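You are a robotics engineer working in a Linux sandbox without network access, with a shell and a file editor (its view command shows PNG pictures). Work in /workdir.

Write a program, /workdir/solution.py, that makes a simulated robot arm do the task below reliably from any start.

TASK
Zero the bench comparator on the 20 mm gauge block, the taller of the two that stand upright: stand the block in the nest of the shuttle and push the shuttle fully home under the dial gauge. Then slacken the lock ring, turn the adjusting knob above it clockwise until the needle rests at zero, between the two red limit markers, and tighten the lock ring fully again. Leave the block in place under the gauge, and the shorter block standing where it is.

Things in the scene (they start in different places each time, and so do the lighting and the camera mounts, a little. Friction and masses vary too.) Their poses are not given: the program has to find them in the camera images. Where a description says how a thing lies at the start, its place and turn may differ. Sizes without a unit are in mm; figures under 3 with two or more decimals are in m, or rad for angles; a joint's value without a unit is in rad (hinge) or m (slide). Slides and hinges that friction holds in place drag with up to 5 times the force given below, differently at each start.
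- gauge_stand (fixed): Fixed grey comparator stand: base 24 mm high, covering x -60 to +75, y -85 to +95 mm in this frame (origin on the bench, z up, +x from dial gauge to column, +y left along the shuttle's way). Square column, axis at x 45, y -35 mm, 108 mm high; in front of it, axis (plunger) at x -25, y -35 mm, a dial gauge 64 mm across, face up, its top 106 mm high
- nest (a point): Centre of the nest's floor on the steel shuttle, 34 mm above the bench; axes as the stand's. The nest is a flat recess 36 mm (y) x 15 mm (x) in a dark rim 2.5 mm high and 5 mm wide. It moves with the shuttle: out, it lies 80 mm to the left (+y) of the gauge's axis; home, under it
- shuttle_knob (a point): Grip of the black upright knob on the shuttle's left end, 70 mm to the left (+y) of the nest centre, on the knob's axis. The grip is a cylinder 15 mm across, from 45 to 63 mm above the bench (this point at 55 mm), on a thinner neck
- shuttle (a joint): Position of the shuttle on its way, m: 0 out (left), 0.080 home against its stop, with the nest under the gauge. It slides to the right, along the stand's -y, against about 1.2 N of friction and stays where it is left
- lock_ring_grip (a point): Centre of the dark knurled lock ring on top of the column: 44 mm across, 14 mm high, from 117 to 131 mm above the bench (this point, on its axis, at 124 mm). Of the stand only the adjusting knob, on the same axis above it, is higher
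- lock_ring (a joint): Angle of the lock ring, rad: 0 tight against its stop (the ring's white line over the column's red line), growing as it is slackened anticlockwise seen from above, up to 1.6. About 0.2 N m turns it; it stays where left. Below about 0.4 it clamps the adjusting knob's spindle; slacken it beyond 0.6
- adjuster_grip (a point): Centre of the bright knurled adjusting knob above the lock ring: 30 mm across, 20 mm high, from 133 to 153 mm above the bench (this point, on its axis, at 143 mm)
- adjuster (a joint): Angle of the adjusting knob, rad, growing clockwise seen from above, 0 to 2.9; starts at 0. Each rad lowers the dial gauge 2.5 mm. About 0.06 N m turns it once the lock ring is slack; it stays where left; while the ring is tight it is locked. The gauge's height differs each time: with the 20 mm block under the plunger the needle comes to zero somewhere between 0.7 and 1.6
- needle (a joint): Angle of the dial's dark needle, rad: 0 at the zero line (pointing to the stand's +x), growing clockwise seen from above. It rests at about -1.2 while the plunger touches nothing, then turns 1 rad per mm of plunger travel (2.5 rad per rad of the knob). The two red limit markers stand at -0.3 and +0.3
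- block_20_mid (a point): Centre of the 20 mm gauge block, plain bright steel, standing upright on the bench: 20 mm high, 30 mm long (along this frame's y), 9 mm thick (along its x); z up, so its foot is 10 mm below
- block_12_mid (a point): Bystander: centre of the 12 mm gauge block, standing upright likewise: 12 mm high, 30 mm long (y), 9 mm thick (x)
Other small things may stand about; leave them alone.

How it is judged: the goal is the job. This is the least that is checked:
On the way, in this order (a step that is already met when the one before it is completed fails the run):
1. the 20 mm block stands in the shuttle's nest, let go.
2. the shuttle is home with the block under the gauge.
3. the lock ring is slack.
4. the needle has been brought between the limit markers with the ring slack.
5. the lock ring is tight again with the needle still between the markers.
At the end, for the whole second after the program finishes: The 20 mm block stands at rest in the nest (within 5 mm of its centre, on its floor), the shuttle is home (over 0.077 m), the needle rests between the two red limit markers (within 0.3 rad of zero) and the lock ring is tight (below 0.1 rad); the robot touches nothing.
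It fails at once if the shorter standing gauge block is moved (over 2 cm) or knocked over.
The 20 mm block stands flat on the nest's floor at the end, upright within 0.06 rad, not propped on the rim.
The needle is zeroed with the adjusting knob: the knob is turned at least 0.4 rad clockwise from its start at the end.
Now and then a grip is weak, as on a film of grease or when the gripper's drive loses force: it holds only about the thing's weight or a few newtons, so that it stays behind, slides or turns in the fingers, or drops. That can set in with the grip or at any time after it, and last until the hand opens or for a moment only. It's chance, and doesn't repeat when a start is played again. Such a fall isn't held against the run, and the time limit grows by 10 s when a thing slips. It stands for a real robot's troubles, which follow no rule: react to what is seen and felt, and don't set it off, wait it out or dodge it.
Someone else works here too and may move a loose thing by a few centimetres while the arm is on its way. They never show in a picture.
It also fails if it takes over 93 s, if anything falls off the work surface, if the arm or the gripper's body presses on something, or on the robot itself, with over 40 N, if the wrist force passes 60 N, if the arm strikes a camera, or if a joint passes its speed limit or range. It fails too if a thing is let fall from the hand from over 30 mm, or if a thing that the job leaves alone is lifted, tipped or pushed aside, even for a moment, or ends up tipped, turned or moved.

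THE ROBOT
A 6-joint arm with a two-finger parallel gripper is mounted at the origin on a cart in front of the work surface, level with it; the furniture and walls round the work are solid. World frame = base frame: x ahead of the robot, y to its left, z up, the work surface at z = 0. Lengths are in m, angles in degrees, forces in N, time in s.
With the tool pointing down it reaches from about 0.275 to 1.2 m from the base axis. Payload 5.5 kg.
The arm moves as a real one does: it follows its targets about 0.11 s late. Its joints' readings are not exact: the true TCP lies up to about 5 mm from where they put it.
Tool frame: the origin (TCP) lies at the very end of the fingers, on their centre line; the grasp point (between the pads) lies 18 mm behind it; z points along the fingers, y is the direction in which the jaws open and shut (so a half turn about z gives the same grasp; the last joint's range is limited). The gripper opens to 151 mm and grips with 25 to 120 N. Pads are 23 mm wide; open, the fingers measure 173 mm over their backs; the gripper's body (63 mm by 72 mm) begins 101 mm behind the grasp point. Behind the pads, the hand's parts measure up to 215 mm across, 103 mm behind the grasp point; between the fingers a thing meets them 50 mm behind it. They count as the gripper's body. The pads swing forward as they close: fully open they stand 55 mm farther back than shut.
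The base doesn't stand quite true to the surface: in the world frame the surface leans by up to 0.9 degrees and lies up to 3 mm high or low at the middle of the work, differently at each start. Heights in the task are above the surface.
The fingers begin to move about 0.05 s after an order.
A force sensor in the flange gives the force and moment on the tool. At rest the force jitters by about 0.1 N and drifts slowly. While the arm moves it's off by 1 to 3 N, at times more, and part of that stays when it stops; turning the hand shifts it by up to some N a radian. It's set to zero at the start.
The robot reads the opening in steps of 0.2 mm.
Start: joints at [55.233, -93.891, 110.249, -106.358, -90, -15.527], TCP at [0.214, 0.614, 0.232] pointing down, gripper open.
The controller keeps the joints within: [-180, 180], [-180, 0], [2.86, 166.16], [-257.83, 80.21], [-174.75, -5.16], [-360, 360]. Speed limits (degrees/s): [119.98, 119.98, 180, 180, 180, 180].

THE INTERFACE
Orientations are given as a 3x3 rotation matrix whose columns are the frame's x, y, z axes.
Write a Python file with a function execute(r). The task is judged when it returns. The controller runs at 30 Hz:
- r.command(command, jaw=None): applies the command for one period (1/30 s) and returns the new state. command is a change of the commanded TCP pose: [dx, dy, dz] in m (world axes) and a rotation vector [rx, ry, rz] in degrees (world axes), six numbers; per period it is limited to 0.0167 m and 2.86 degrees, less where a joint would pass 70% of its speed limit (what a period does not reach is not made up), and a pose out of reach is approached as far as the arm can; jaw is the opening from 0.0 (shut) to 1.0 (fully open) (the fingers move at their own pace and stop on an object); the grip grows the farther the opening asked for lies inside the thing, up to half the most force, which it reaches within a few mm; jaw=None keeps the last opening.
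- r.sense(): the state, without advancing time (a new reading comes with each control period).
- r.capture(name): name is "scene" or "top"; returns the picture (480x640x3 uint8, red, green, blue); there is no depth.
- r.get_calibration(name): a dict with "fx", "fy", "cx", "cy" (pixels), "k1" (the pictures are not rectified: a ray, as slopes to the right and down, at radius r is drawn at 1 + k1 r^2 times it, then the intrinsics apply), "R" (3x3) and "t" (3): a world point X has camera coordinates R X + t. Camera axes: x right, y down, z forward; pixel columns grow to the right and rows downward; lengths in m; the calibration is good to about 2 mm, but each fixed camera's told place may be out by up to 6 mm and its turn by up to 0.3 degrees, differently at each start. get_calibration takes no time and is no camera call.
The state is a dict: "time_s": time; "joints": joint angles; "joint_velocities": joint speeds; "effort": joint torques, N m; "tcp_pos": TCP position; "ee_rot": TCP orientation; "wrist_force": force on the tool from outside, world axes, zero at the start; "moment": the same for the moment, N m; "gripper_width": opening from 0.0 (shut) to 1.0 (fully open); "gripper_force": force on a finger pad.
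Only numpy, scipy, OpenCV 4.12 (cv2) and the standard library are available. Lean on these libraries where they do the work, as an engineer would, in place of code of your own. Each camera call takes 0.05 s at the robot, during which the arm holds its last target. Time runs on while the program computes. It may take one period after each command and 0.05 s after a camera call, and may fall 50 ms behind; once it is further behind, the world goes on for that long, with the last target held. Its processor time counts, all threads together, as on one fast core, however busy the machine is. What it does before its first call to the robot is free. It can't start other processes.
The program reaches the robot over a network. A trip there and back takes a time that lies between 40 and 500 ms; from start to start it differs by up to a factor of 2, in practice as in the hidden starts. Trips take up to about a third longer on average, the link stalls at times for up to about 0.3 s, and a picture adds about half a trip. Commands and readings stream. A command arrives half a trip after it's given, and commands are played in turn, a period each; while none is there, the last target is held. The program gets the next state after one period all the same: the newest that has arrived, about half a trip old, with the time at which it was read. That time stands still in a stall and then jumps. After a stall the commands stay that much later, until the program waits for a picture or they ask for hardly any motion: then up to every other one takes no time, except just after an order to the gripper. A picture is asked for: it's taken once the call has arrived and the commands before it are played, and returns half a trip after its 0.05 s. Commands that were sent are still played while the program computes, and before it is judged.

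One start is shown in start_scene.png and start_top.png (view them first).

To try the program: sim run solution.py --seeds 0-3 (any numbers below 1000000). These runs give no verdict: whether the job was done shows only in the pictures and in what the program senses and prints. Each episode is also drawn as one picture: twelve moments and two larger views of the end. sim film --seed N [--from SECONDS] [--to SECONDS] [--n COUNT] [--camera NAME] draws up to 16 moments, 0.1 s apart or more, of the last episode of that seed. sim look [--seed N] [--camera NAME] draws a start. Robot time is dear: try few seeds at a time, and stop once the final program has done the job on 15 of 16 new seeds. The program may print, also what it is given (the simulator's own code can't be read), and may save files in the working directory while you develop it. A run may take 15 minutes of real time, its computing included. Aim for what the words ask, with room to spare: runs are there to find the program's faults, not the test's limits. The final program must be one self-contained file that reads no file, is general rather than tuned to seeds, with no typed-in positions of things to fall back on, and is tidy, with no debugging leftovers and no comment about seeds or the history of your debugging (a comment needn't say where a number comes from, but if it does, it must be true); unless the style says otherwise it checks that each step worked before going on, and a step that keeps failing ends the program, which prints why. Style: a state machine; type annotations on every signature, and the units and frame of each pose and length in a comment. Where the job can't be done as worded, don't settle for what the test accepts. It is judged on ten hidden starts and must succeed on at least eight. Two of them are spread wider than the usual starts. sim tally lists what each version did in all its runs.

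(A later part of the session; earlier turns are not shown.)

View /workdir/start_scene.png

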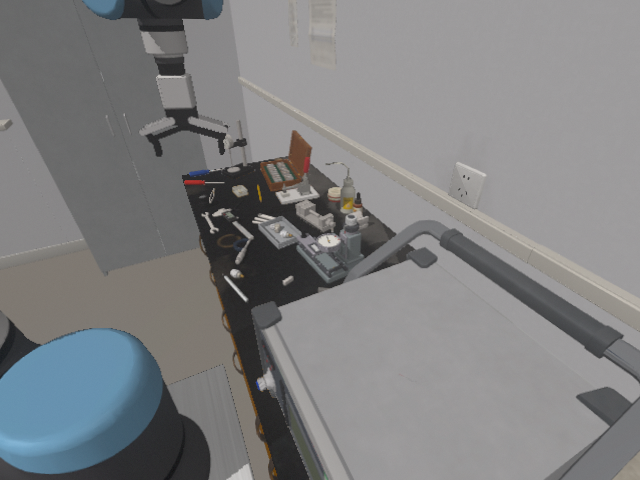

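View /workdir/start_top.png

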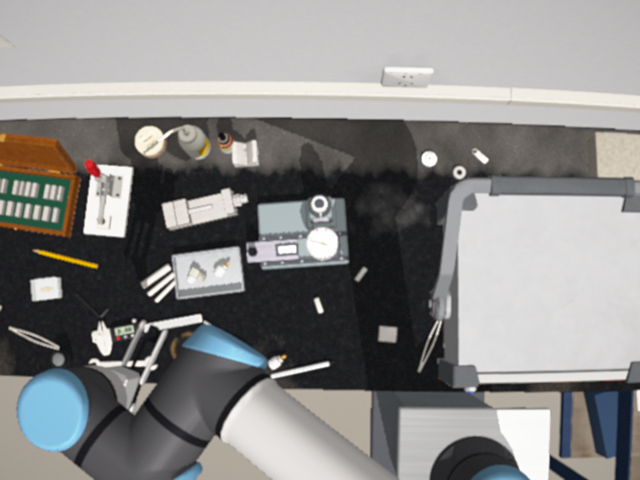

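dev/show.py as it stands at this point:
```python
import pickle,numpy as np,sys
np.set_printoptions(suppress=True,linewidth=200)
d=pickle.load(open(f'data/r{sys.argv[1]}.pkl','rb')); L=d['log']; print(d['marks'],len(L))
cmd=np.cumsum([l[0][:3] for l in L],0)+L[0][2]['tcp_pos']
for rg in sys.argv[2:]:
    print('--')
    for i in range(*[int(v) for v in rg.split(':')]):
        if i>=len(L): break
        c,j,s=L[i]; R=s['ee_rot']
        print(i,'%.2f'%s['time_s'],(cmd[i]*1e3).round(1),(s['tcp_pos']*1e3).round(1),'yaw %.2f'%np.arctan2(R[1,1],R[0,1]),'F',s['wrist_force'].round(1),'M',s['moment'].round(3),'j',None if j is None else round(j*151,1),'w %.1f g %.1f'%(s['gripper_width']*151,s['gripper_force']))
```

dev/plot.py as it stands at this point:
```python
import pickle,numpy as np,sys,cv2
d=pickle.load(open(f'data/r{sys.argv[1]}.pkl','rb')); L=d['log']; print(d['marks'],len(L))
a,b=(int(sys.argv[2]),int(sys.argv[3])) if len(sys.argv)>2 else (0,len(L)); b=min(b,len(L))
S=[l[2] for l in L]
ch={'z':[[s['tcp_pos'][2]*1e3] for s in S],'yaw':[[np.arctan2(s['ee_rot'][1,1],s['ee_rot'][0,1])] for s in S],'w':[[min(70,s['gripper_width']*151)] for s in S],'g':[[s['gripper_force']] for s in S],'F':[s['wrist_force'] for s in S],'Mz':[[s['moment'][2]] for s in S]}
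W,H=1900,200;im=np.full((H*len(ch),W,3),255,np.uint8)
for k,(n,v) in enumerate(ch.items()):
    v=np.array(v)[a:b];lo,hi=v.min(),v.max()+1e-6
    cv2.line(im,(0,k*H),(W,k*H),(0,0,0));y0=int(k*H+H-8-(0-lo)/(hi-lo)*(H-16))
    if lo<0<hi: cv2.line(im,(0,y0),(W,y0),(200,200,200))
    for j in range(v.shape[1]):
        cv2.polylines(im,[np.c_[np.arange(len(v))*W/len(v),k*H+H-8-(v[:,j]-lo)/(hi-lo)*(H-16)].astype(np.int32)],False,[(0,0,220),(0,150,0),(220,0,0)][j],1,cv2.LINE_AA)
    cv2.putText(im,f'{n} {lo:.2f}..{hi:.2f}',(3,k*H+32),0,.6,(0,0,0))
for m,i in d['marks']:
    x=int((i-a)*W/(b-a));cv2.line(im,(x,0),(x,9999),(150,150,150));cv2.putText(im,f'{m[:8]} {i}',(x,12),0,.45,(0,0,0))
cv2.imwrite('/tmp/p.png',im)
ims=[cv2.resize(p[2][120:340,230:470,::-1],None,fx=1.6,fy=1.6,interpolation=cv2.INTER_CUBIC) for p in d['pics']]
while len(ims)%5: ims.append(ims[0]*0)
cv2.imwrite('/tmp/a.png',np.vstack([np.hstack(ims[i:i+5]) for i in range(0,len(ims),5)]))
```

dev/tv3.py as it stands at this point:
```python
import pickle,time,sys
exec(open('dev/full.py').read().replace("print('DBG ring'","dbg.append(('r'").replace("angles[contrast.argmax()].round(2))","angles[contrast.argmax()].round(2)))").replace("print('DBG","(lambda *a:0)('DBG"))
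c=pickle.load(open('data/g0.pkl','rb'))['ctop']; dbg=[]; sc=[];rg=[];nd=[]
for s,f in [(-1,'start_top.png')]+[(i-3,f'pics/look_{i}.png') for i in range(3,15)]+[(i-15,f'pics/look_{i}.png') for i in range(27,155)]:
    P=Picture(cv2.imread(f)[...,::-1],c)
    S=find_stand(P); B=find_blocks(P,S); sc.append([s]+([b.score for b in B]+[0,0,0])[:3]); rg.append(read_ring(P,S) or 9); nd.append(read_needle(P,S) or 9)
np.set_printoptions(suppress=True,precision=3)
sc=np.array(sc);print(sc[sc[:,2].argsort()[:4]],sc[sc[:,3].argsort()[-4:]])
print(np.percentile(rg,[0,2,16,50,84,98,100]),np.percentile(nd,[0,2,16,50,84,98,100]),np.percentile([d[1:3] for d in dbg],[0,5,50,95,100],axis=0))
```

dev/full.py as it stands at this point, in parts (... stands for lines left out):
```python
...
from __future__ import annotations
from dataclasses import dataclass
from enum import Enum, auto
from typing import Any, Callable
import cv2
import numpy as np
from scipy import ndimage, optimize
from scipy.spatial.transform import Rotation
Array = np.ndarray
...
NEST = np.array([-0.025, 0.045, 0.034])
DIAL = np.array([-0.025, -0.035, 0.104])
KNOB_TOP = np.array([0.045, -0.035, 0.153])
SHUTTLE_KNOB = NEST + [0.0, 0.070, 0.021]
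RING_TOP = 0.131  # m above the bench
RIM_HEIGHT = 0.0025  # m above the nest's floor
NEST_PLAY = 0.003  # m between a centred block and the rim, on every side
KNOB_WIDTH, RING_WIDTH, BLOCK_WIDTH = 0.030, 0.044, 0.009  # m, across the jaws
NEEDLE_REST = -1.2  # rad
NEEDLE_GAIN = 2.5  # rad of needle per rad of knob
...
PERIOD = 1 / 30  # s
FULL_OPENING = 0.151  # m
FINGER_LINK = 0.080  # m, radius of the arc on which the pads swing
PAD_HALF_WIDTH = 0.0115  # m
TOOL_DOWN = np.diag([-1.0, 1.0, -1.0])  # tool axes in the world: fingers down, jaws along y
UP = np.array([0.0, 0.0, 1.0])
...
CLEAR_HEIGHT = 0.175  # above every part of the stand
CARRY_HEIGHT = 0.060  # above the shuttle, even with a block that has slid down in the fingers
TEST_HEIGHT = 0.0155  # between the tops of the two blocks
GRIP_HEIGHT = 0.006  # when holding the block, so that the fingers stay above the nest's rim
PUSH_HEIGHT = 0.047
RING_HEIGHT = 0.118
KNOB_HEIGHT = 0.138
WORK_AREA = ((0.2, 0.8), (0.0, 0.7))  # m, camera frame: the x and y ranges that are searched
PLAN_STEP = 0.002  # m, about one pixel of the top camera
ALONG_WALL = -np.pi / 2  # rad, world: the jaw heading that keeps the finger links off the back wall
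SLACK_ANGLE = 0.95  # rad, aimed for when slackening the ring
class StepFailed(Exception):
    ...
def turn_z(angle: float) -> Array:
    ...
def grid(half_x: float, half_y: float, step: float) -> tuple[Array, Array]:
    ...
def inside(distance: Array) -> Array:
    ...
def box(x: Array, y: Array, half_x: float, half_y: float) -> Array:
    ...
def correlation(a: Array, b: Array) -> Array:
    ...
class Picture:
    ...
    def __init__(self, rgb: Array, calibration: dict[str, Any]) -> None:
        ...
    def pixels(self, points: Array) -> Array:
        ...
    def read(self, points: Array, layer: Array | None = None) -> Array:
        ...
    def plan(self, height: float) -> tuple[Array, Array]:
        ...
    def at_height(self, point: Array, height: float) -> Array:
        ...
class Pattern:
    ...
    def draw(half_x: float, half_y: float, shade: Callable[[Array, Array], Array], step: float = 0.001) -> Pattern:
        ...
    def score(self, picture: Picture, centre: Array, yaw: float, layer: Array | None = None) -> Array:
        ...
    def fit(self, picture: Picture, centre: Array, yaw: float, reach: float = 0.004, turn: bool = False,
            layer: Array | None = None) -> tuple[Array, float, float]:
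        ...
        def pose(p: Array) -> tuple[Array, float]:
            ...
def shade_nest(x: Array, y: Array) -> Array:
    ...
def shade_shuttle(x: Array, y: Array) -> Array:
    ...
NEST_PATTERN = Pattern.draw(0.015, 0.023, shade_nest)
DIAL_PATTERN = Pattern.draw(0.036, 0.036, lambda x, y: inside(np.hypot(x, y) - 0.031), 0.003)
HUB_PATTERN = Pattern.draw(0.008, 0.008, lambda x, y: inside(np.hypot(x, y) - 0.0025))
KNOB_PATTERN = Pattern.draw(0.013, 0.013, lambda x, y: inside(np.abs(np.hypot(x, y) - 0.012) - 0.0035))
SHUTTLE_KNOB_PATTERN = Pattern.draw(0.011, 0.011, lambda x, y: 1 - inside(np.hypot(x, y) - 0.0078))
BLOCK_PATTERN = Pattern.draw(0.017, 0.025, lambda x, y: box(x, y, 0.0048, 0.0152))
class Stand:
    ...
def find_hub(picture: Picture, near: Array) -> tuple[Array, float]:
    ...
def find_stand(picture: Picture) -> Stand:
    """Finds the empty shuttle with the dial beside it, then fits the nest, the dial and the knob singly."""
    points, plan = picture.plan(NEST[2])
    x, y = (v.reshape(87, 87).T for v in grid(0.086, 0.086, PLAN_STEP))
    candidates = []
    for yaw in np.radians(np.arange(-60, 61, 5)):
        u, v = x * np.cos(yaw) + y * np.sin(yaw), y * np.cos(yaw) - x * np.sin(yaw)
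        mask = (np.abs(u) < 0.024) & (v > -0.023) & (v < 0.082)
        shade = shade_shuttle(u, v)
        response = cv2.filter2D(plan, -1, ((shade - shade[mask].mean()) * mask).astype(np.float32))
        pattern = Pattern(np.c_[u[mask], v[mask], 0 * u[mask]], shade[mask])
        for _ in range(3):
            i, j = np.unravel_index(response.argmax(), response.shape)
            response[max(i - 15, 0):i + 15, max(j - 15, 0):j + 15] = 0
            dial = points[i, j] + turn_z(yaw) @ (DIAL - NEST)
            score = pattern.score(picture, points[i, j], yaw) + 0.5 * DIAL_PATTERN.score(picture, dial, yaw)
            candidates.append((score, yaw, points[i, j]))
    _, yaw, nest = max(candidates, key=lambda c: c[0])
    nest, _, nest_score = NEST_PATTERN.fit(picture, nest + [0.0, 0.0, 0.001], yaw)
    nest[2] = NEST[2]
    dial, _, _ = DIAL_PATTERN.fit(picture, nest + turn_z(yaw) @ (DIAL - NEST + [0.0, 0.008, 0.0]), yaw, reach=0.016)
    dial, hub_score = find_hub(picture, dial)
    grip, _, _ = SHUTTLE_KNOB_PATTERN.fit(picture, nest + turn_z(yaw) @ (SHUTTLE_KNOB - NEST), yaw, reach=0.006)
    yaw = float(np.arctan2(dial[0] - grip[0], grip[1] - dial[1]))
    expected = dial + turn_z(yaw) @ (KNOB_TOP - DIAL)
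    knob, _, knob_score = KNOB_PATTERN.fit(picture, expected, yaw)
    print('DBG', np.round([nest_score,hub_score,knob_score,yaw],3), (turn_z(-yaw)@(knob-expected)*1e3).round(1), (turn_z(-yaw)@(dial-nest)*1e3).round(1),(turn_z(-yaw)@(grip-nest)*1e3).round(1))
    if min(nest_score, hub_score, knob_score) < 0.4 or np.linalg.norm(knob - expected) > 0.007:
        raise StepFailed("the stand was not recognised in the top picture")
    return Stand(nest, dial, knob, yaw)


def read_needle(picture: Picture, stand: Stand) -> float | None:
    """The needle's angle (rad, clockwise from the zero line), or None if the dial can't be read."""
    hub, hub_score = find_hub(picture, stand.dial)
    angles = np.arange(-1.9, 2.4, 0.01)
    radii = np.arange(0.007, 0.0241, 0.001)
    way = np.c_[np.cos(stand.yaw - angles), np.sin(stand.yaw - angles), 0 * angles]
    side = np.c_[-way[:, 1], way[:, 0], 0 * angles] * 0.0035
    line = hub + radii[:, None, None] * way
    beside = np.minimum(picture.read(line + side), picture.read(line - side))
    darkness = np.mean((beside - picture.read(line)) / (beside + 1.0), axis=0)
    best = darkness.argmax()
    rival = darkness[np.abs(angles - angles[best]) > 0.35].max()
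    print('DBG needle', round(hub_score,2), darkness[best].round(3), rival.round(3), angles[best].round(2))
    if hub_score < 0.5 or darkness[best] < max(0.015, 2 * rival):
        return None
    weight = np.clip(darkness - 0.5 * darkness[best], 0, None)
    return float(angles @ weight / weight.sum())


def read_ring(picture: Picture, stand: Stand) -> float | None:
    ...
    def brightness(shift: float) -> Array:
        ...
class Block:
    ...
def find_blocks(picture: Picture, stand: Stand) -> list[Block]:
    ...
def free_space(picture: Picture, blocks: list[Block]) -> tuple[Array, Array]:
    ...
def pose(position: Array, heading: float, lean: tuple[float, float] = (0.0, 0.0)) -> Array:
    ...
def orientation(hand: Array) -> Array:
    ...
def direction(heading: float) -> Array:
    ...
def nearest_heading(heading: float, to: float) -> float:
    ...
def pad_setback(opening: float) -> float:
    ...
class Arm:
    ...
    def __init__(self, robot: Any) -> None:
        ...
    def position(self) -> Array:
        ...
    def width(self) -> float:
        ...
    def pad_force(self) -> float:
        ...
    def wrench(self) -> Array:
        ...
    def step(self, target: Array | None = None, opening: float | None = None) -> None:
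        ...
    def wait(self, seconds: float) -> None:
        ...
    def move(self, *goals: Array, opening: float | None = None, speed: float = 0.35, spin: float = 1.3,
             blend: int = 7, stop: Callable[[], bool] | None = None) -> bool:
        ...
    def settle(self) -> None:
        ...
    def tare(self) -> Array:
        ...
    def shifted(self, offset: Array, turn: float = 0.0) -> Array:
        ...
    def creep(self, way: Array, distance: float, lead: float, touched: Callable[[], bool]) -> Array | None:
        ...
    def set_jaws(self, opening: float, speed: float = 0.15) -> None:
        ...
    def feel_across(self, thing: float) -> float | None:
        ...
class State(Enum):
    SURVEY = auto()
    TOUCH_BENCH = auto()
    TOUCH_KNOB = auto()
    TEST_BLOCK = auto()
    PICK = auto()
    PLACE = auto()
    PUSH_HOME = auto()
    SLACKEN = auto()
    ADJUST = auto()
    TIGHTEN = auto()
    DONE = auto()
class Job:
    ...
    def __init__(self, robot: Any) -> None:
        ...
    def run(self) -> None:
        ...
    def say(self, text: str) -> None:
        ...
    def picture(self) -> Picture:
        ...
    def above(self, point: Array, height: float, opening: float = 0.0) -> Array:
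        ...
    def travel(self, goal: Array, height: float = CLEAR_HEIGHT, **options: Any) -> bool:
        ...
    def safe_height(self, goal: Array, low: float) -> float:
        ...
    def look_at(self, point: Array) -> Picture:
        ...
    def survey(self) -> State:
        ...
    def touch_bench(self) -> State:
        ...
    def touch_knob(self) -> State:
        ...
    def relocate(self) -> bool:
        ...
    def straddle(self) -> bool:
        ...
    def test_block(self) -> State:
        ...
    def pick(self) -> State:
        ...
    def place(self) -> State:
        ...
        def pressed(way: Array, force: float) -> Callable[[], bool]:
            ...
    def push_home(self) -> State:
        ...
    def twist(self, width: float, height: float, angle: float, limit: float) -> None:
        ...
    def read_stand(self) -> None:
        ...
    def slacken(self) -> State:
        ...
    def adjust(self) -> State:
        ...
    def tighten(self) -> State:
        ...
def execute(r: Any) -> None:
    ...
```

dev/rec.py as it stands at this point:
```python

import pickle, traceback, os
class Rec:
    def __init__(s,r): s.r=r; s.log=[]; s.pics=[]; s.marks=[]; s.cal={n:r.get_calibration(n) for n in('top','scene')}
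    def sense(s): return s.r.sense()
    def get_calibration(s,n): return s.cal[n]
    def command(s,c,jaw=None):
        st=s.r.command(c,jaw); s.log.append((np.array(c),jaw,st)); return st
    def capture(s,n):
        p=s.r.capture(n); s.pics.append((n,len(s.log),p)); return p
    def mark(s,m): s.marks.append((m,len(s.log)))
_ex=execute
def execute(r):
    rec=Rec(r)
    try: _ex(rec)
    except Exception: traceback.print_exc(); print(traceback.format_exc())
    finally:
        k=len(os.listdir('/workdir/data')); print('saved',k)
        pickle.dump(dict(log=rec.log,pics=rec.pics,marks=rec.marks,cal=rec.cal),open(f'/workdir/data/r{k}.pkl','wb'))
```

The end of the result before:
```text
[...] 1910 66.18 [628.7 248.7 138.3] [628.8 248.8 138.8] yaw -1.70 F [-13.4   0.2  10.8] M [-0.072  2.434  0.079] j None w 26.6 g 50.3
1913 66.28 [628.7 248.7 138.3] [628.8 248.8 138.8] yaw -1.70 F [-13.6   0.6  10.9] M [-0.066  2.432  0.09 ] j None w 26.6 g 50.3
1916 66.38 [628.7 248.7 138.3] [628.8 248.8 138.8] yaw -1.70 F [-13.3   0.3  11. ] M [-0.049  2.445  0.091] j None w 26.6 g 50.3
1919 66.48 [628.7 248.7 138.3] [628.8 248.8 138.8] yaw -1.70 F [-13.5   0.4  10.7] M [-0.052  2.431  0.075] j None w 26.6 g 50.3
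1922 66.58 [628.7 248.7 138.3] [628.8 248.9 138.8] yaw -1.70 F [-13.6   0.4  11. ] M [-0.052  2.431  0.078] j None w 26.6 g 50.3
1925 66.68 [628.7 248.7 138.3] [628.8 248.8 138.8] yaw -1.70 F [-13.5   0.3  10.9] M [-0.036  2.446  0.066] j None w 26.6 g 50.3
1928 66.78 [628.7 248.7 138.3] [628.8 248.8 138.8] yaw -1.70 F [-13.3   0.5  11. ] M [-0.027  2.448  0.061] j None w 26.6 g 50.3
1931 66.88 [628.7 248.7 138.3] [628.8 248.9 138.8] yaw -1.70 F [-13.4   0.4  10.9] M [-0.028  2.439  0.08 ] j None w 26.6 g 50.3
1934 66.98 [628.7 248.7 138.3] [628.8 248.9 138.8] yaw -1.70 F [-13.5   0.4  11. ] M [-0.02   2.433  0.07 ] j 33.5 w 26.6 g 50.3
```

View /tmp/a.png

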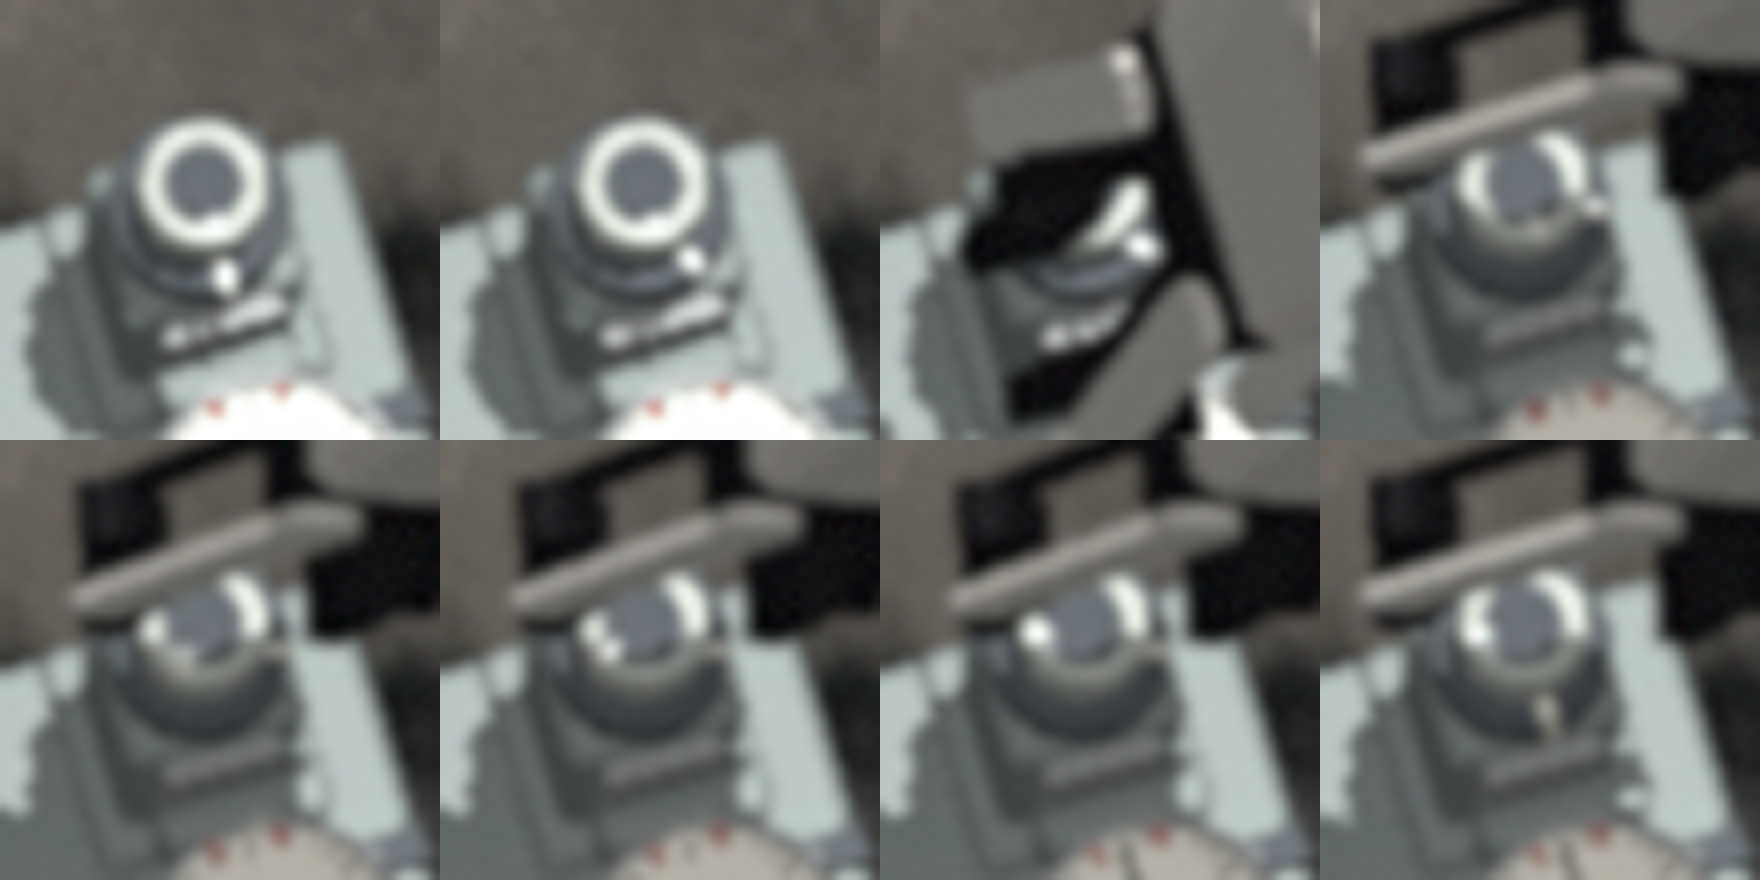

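```bash
cd /workdir; cat > dev/rings.py <<'E'
import pickle,sys
exec(open('dev/full.py').read().replace("print('DBG","(lambda *a:0)('DBG"))
for k in sys.argv[1:]:
  d=pickle.load(open(f'data/r{k}.pkl','rb')); c=d['cal']['top']; S=find_stand(Picture(d['pics'][0][2],c))
  for n,i,p in d['pics']:
    if n=='top': P=Picture(p,c); print(k,i,d['log'][max(i-1,0)][2]['time_s'],read_ring(P,S),read_needle(P,S))
E
python3 dev/rings.py 1 2; python3 dev/show.py 2 195:330:3; python3 dev/plot.py 2 0 1300
```

View /tmp/p.png

```text
1 0 0.475 0.01487851755717471 -1.2073327221822083
1 185 6.6083 None -1.2058925293982397
1 208 7.7833 0.18297819926930795 -1.208306322039641
1 340 12.3833 None -1.2079054937803178
1 541 19.3083 None -1.207316767977046
2 0 0.55 0.008639495837074511 -1.2186926310169037
2 346 12.05 0.23915016145833692 -1.218703297404741
2 543 19.0083 0.3360167101539556 -1.2186992751123484
2 685 24.0917 0.41074112780973804 -1.2185282477210644
2 1151 39.9917 0.6225252181539495 -1.1980770079094916
2 1514 52.3167 1.2328391688059417 -1.2072031161485088
2 1675 57.8917 1.1832746666534846 -1.1704630100422901
2 1824 63.075 1.1856200148549203 -0.6360122643334664
2 1962 67.8833 1.185235963146986 -0.28107283798030014
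2 2095 72.5333 1.1822489640876888 -0.11645568382478183
2 2226 77.125 1.1847488050922008 -0.05257699321167347
2 2416 83.6667 0.041451307736669336 -0.04931545702983796
[('SURVEY', 0), ('TOUCH_BENCH', 0), ('TOUCH_KNOB', 153), ('TEST_BLOCK', 312), ('TEST_BLOCK', 499), ('PICK', 655), ('PLACE', 783), ('PUSH_HOME', 1151), ('SLACKEN', 1301), ('ADJUST', 1514), ('ADJUST', 1675), ('ADJUST', 1824), ('ADJUST', 1962), ('ADJUST', 2095), ('TIGHTEN', 2226)] 2416
--
195 7.05 [620.6 259.2 162.4] [592.2 263.2 175.5] yaw -1.50 F [-3.5 -0.4  0.5] M [-0.063 -0.357 -0.032] j None w 69.9 g 0.0
198 7.15 [620.6 259.2 160.2] [612.7 260.2 169.7] yaw -1.55 F [-4.5  1.   0.3] M [-0.095 -0.421 -0.039] j None w 69.9 g 0.0
201 7.25 [620.6 259.2 155.9] [619.6 259.2 163.5] yaw -1.57 F [-6.2 -0.3 -1.1] M [-0.061 -0.145 -0.038] j None w 69.9 g 0.0
204 7.35 [620.6 259.2 148.8] [620.5 259.1 160.2] yaw -1.57 F [-7.3 -0.5  0.6] M [-0.014  0.014 -0.034] j None w 69.9 g 0.0
207 7.45 [620.6 259.2 143.4] [620.8 259.2 156.2] yaw -1.57 F [-6.7  0.1  1.3] M [-0.024  0.046 -0.026] j None w 69.9 g 0.0
210 7.54 [620.6 259.2 141.3] [620.7 259.2 150.3] yaw -1.57 F [-7.4 -0.1  0.2] M [-0.019  0.039 -0.038] j None w 69.9 g 0.0
213 7.65 [620.6 259.2 141.3] [620.5 259.1 144.2] yaw -1.57 F [-6.8 -0.6 -0.2] M [-0.024  0.046 -0.031] j None w 69.9 g 0.0
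216 7.75 [620.6 259.2 141.3] [620.5 259.1 141.6] yaw -1.57 F [-6.8 -0.5  0.3] M [-0.012  0.052 -0.022] j None w 69.9 g 0.0
219 7.85 [620.6 259.2 141.3] [620.6 259.1 141.3] yaw -1.57 F [-6.8  0.1  0.5] M [-0.029  0.04  -0.037] j None w 69.9 g 0.0
222 7.94 [620.6 259.2 141.3] [620.6 259.2 141.3] yaw -1.57 F [-6.6 -0.2  0.5] M [-0.021  0.04  -0.03 ] j None w 69.9 g 0.0
225 8.05 [620.6 259.2 141.3] [620.6 259.2 141.3] yaw -1.57 F [-6.6  0.   0.5] M [-0.02   0.017 -0.023] j 66.4 w 69.9 g 0.0
228 8.15 [620.6 259.2 141.3] [620.6 259.2 141.3] yaw -1.57 F [-6.6 -0.1  0.5] M [-0.015  0.022 -0.048] j 64.5 w 68.4 g 0.0
231 8.25 [620.6 259.2 141.3] [620.6 259.2 141.3] yaw -1.57 F [-6.7 -0.2  0.4] M [-0.016  0.017 -0.033] j 61.0 w 65.1 g 0.0
234 8.35 [620.6 259.2 141.3] [620.6 259.2 141.3] yaw -1.57 F [-6.7 -0.2  0.4] M [-0.025  0.018 -0.028] j 59.0 w 62.8 g 0.0
237 8.45 [620.6 259.2 141.3] [620.6 259.2 141.3] yaw -1.57 F [-6.6 -0.   0.4] M [-0.013  0.029 -0.035] j 55.6 w 60.0 g 0.0
240 8.55 [620.6 259.2 141.3] [620.6 259.2 141.3] yaw -1.57 F [-6.6 -0.   0.6] M [-0.016  0.028 -0.027] j 53.4 w 57.5 g 0.0
243 8.65 [620.6 259.2 141.3] [620.6 259.2 141.3] yaw -1.57 F [-6.7 -0.1  0.4] M [-0.03   0.028 -0.035] j 50.8 w 54.9 g 0.0
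246 8.75 [620.6 259.2 141.3] [620.6 259.2 141.3] yaw -1.57 F [-6.6 -0.1  0.5] M [-0.012  0.039 -0.022] j 48.1 w 52.0 g 0.0
249 8.85 [620.6 259.2 141.3] [620.7 259.  141.3] yaw -1.57 F [-7.9 -5.   4.1] M [-2.086  0.467 -0.076] j 45.5 w 49.6 g 2.6
252 8.95 [620.6 259.2 141.3] [620.8 258.2 141.6] yaw -1.57 F [-12.3 -14.5  11. ] M [-6.094  2.034 -0.241] j None w 46.9 g 7.4
255 9.05 [620.6 258.7 141.3] [620.8 258.4 141.6] yaw -1.57 F [-6.2  0.7 -0.2] M [ 0.133  0.01  -0.033] j None w 50.9 g 0.0
258 9.15 [620.6 257.5 141.3] [620.7 259.1 141.4] yaw -1.57 F [-6.5 -0.1  0.3] M [-0.002  0.024 -0.049] j None w 56.7 g 0.0
261 9.25 [620.6 255.9 141.3] [620.6 258.7 141.3] yaw -1.53 F [-6.2  0.2  0.4] M [ 0.002  0.038 -0.048] j None w 52.0 g 0.0
264 9.35 [620.6 254.2 141.3] [620.6 257.6 141.3] yaw -1.45 F [-6.6 -0.8  0.2] M [-0.009  0.026 -0.022] j None w 52.0 g 0.0
267 9.44 [620.6 252.6 141.3] [620.6 256.2 141.3] yaw -1.34 F [-5.9 -0.4  0.7] M [-0.012  0.034 -0.017] j None w 52.0 g 0.0
270 9.55 [620.6 250.9 141.3] [620.6 254.4 141.3] yaw -1.21 F [-4.4 -0.1  0.4] M [-0.023  0.036 -0.007] j None w 52.0 g 0.0
273 9.65 [620.6 249.5 141.3] [620.6 252.7 141.3] yaw -1.09 F [-3.8 -1.4  0.1] M [-0.012  0.02  -0.004] j None w 52.0 g 0.0
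276 9.75 [620.6 248.8 141.3] [620.6 251.1 141.3] yaw -0.96 F [-3.5 -0.7  0.7] M [-0.023  0.012  0.018] j None w 52.0 g 0.0
279 9.85 [620.6 248.7 141.3] [620.6 249.7 141.3] yaw -0.86 F [-2.8 -1.1  0.4] M [-0.041  0.016  0.008] j None w 52.0 g 0.0
282 9.95 [620.6 248.7 141.3] [620.6 248.9 141.3] yaw -0.80 F [-2.5 -1.  -0.3] M [-0.037  0.014  0.013] j None w 52.0 g 0.0
285 10.05 [620.6 248.7 141.3] [620.6 248.7 141.3] yaw -0.79 F [-2.  -0.6  0.2] M [-0.026  0.023  0.004] j None w 52.0 g 0.0
288 10.15 [620.6 248.7 141.3] [620.6 248.7 141.3] yaw -0.79 F [-2.2 -0.8  0.1] M [-0.008  0.016  0.003] j None w 52.0 g 0.0
291 10.25 [620.6 248.7 141.3] [620.6 248.7 141.3] yaw -0.79 F [-2.1 -0.9 -0. ] M [-0.026  0.013  0.001] j None w 52.0 g 0.0
294 10.35 [620.6 248.7 141.3] [620.6 248.7 141.3] yaw -0.79 F [-2.3 -0.9  0.1] M [-0.007  0.018  0.002] j 48.4 w 52.0 g 0.0
297 10.45 [620.6 248.7 141.3] [620.6 248.7 141.3] yaw -0.79 F [-2.1 -0.6  0.1] M [-0.022  0.008  0.002] j 46.6 w 50.2 g 0.0
300 10.55 [620.6 248.7 141.3] [620.6 248.7 141.3] yaw -0.79 F [-2.  -0.7  0.1] M [-0.018  0.015  0.004] j 43.0 w 47.1 g 0.0
303 10.65 [620.6 248.7 141.3] [620.6 248.7 141.3] yaw -0.79 F [-2.1 -0.7  0.1] M [-0.013  0.008  0.017] j 41.0 w 44.9 g 0.0
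306 10.75 [620.6 248.7 141.3] [620.6 248.7 141.3] yaw -0.79 F [-2.1 -0.7  0.2] M [-0.019  0.004 -0.002] j 37.7 w 42.0 g 0.0
309 10.85 [620.6 248.7 141.3] [620.9 248.6 141.4] yaw -0.79 F [ 0.8 -5.1  1.6] M [-2.003 -1.396 -0.049] j 52.0 w 39.6 g 3.1
312 10.95 [620.6 248.7 142.6] [621.5 248.  141.8] yaw -0.79 F [  4.6 -10.    0.7] M [-3.759 -2.721 -0.075] j None w 37.0 g 5.8
315 11.05 [620.6 248.7 154. ] [620.8 248.5 141.4] yaw -0.79 F [-2.6 -0.5 -0. ] M [0.024 0.068 0.   ] j None w 47.1 g 0.0
318 11.15 [610.9 250.6 169.5] [620.4 248.6 143. ] yaw -0.79 F [-2.1 -1.1 -2.2] M [-0.032  0.029 -0.005] j None w 52.0 g 0.0
321 11.25 [586.4 255.3 178.2] [619.4 248.8 152.8] yaw -0.79 F [-0.1 -0.6 -0.8] M [-0.023 -0.264  0.003] j None w 52.0 g 0.0
324 11.35 [552.2 261.8 179.6] [610.7 250.7 167.4] yaw -0.79 F [1.  0.2 0.7] M [-0.062 -0.435 -0.007] j None w 52.0 g 0.0
327 11.45 [518.  268.3 181. ] [588.2 255.1 176.9] yaw -0.79 F [ 0.1 -1.8  0.7] M [-0.129 -0.312 -0.009] j None w 52.0 g 0.0
[('SURVEY', 0), ('TOUCH_BENCH', 0), ('TOUCH_KNOB', 153), ('TEST_BLOCK', 312), ('TEST_BLOCK', 499), ('PICK', 655), ('PLACE', 783), ('PUSH_HOME', 1151), ('SLACKEN', 1301), ('ADJUST', 1514), ('ADJUST', 1675), ('ADJUST', 1824), ('ADJUST', 1962), ('ADJUST', 2095), ('TIGHTEN', 2226)] 2416
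```

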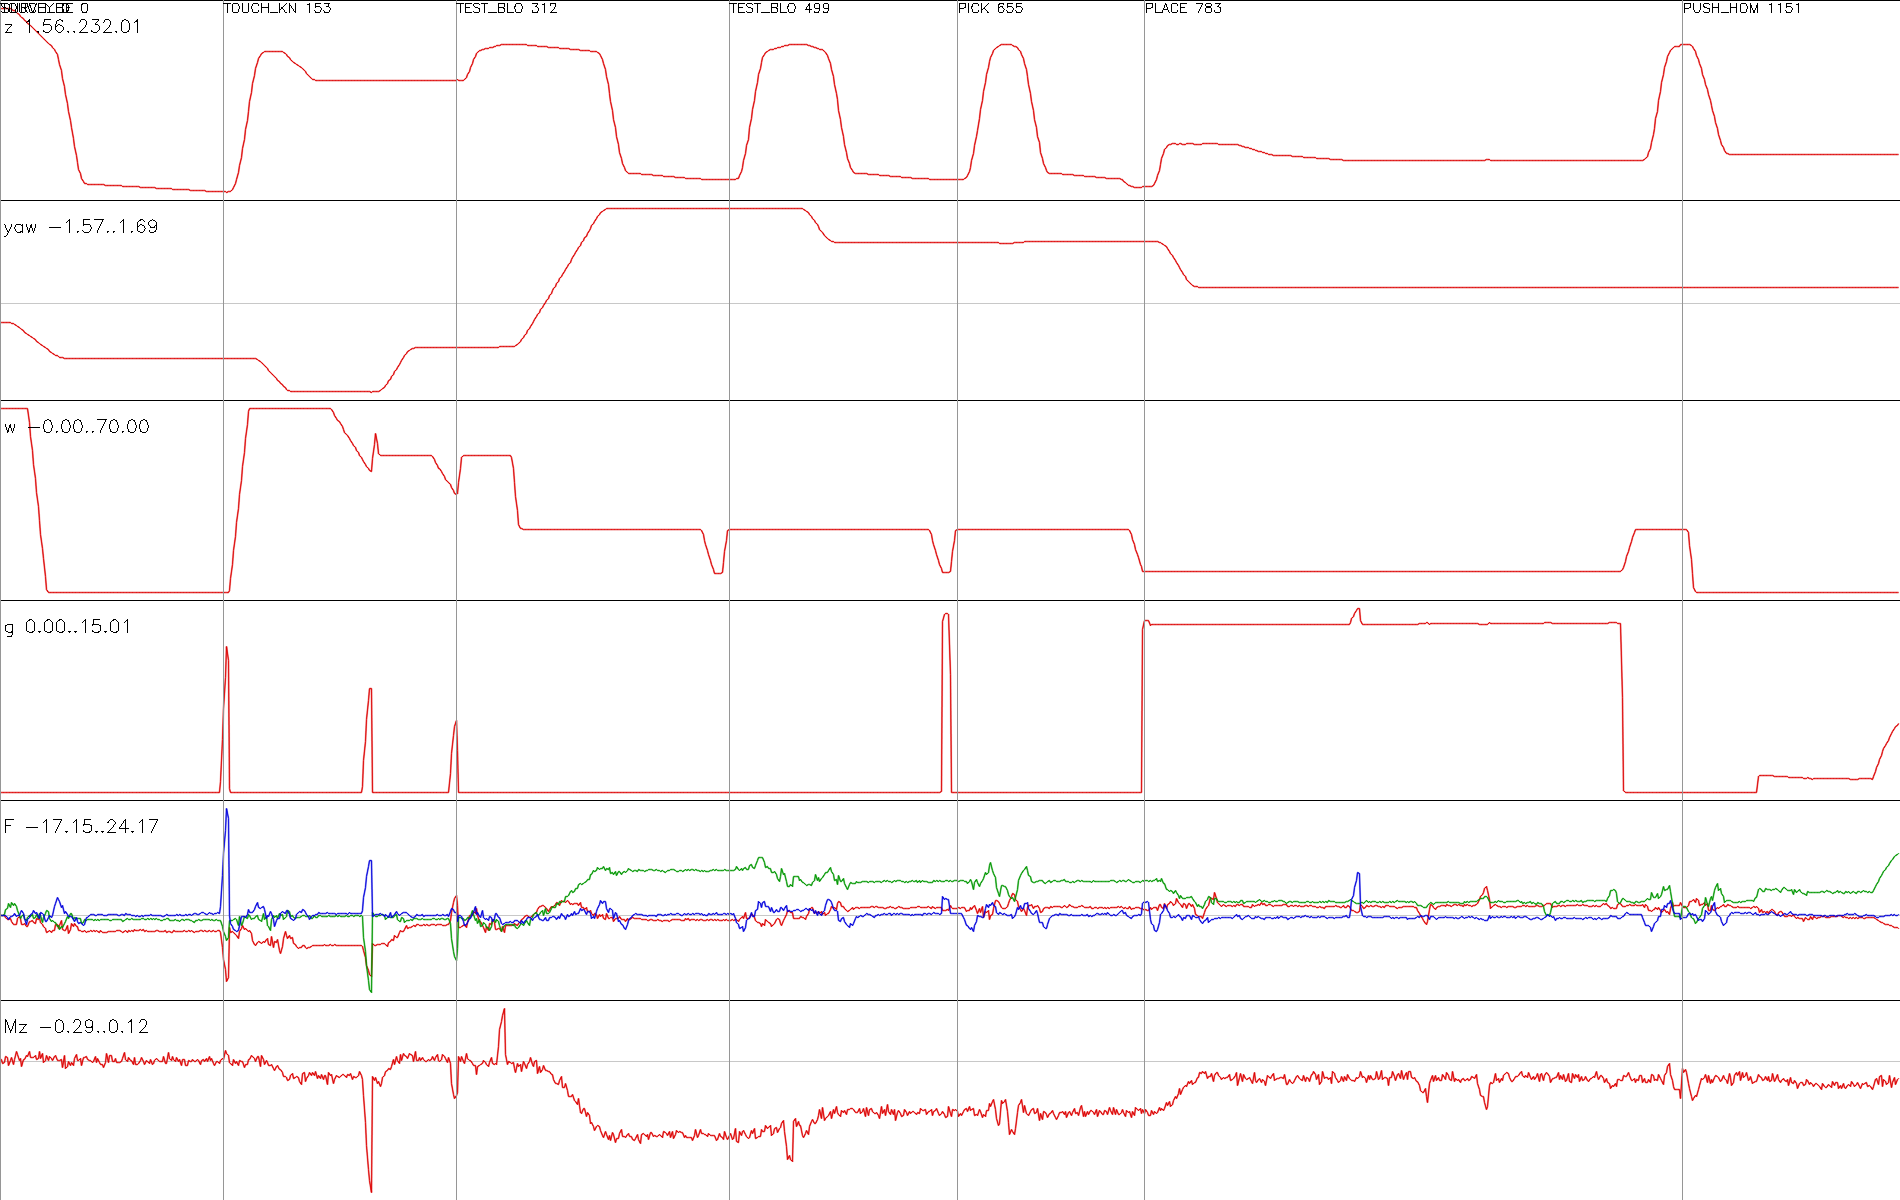

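```bash
cd /workdir; sim film --seed 1 --from 0 --to 6.3 --n 4 --camera top; ls -t pics | head -3; python3 -c "
import cv2,glob,os
f=max(glob.glob('pics/*'),key=os.path.getmtime);im=cv2.imread(f);print(im.shape);cv2.imwrite('/tmp/a.png',im)"
```

View /tmp/a.png

View /workdir/pics/film_3_1.png

```text
picture: /workdir/pics/part_0_1.png
part_0_1.png
film_3_1.png
look_154.png
(900, 1200, 3)
```

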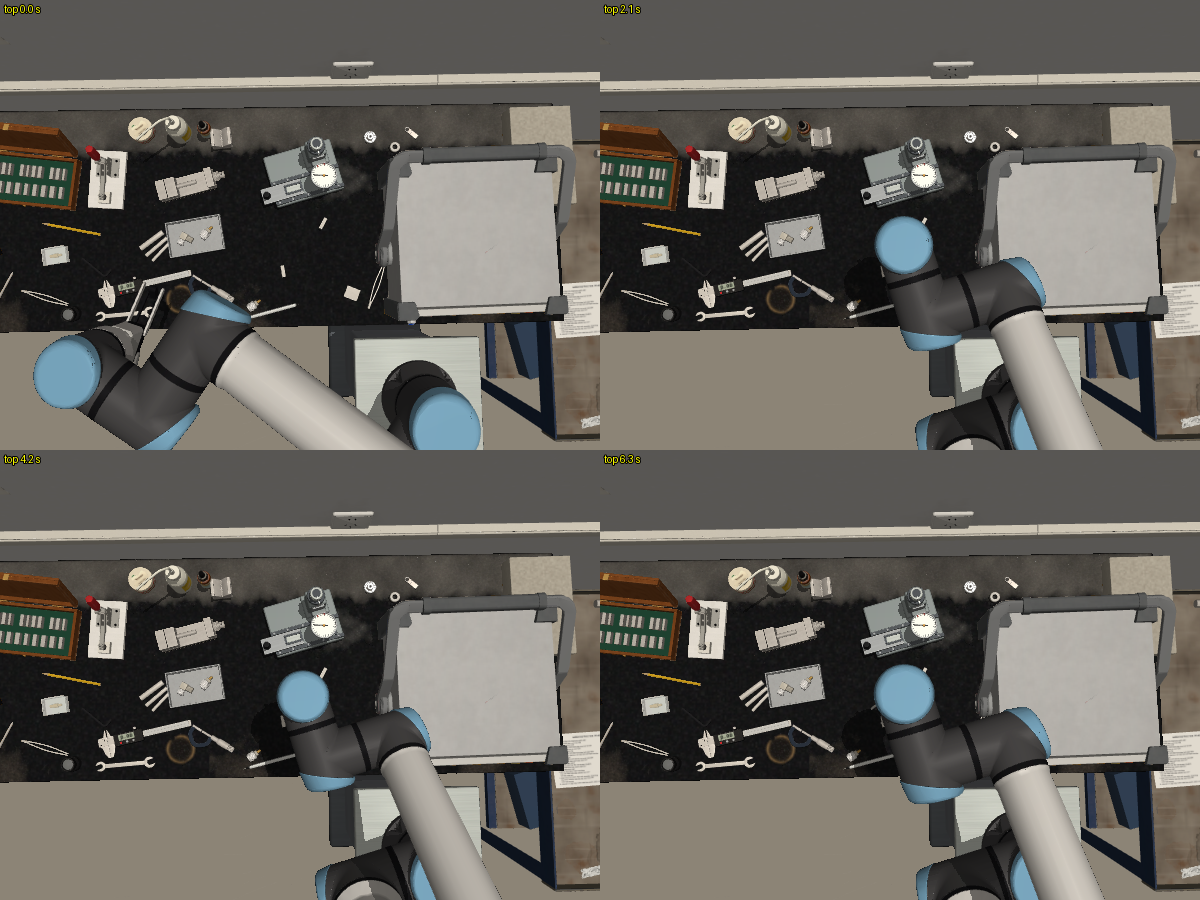

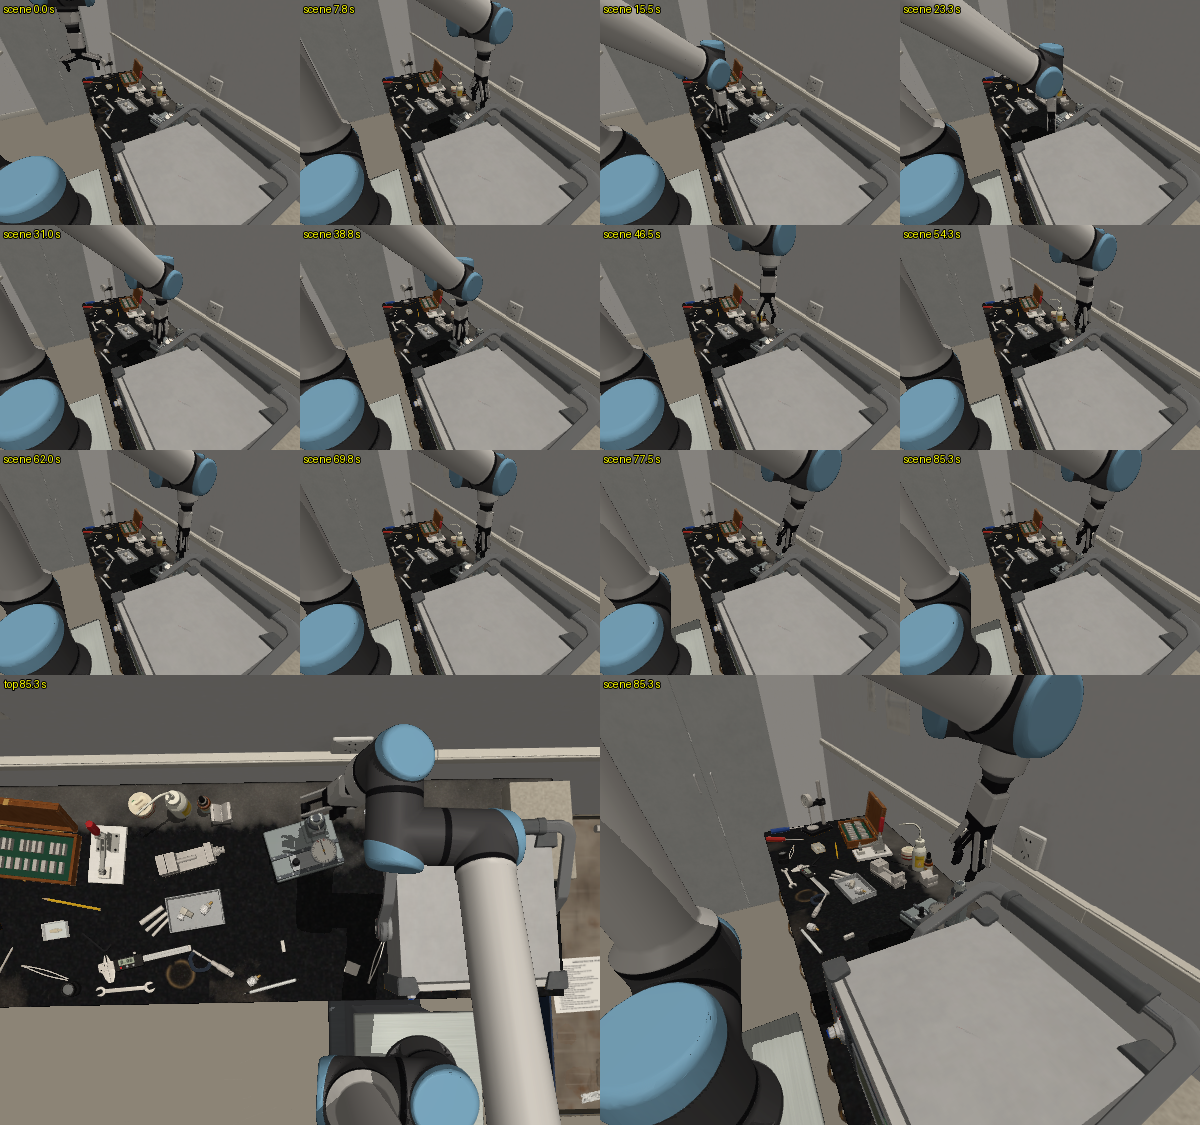

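```bash
cd /workdir; cat > dev/e2.py <<'E'
def execute(r):
    a=Arm(r); c=r.get_calibration('top'); S=find_stand(Picture(r.capture('top'),c))
    for i in range(8):
        a.wait(1.8); P=Picture(r.capture('top'),c); print(a.state['time_s'],read_ring(P,S),read_needle(P,S))
E
cat dev/full.py dev/e2.py dev/rec.py | sed "s/print('DBG/(lambda *a:0)('DBG/" > dev/y.py; sim run dev/y.py --seeds 1-2
```

```text
seed 1: ran (16.03 s, 0.14 s of it while the program computed)
  peaks (forces smoothed over 0.04 s; joint_speed as a share of its limit): {'wrist_N': 0.04, 'joint_speed': 0.0}
  printed:
    1.8 0.0531270582258657 -1.2182638127224885
    3.6167 0.0858363894336684 -1.2190935712431459
    5.425 0.12559413707545092 -1.2178465744663507
    7.2333 0.1732174257682829 -1.2194177365468173
    9.0417 0.18974254574168162 -1.2195847656493153
    10.85 0.21300376330877738 -1.2182498093494893
    12.6583 0.2385758348522754 -1.2188228742281748
    14.475 0.2600919605059917 -1.2199777311669915
    saved 3
seed 2: ran (16.18 s, 0.15 s of it while the program computed)
  peaks (forces smoothed over 0.04 s; joint_speed as a share of its limit): {'wrist_N': 0.06, 'joint_speed': 0.0}
  printed:
    1.8167 0.06693520046146682 -1.2243755653858268
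    3.6333 0.11285052458354283 -1.2229949949930667
    5.4583 0.14899964155832443 -1.2232436308993373
    7.2583 0.1815192273011668 -1.2237190588283957
    9.075 0.21030696820036646 -1.2231619808801013
    10.8917 0.24502402691994674 -1.2228539736757333
    12.6917 0.2656453087624431 -1.2233455211652335
    14.5167 0.28278516365223555 -1.2235301622144756
    saved 4
seed 1 drawn, picture: /workdir/pics/film_5_1.png
seed 2 drawn, picture: /workdir/pics/film_5_2.png
2 run
```

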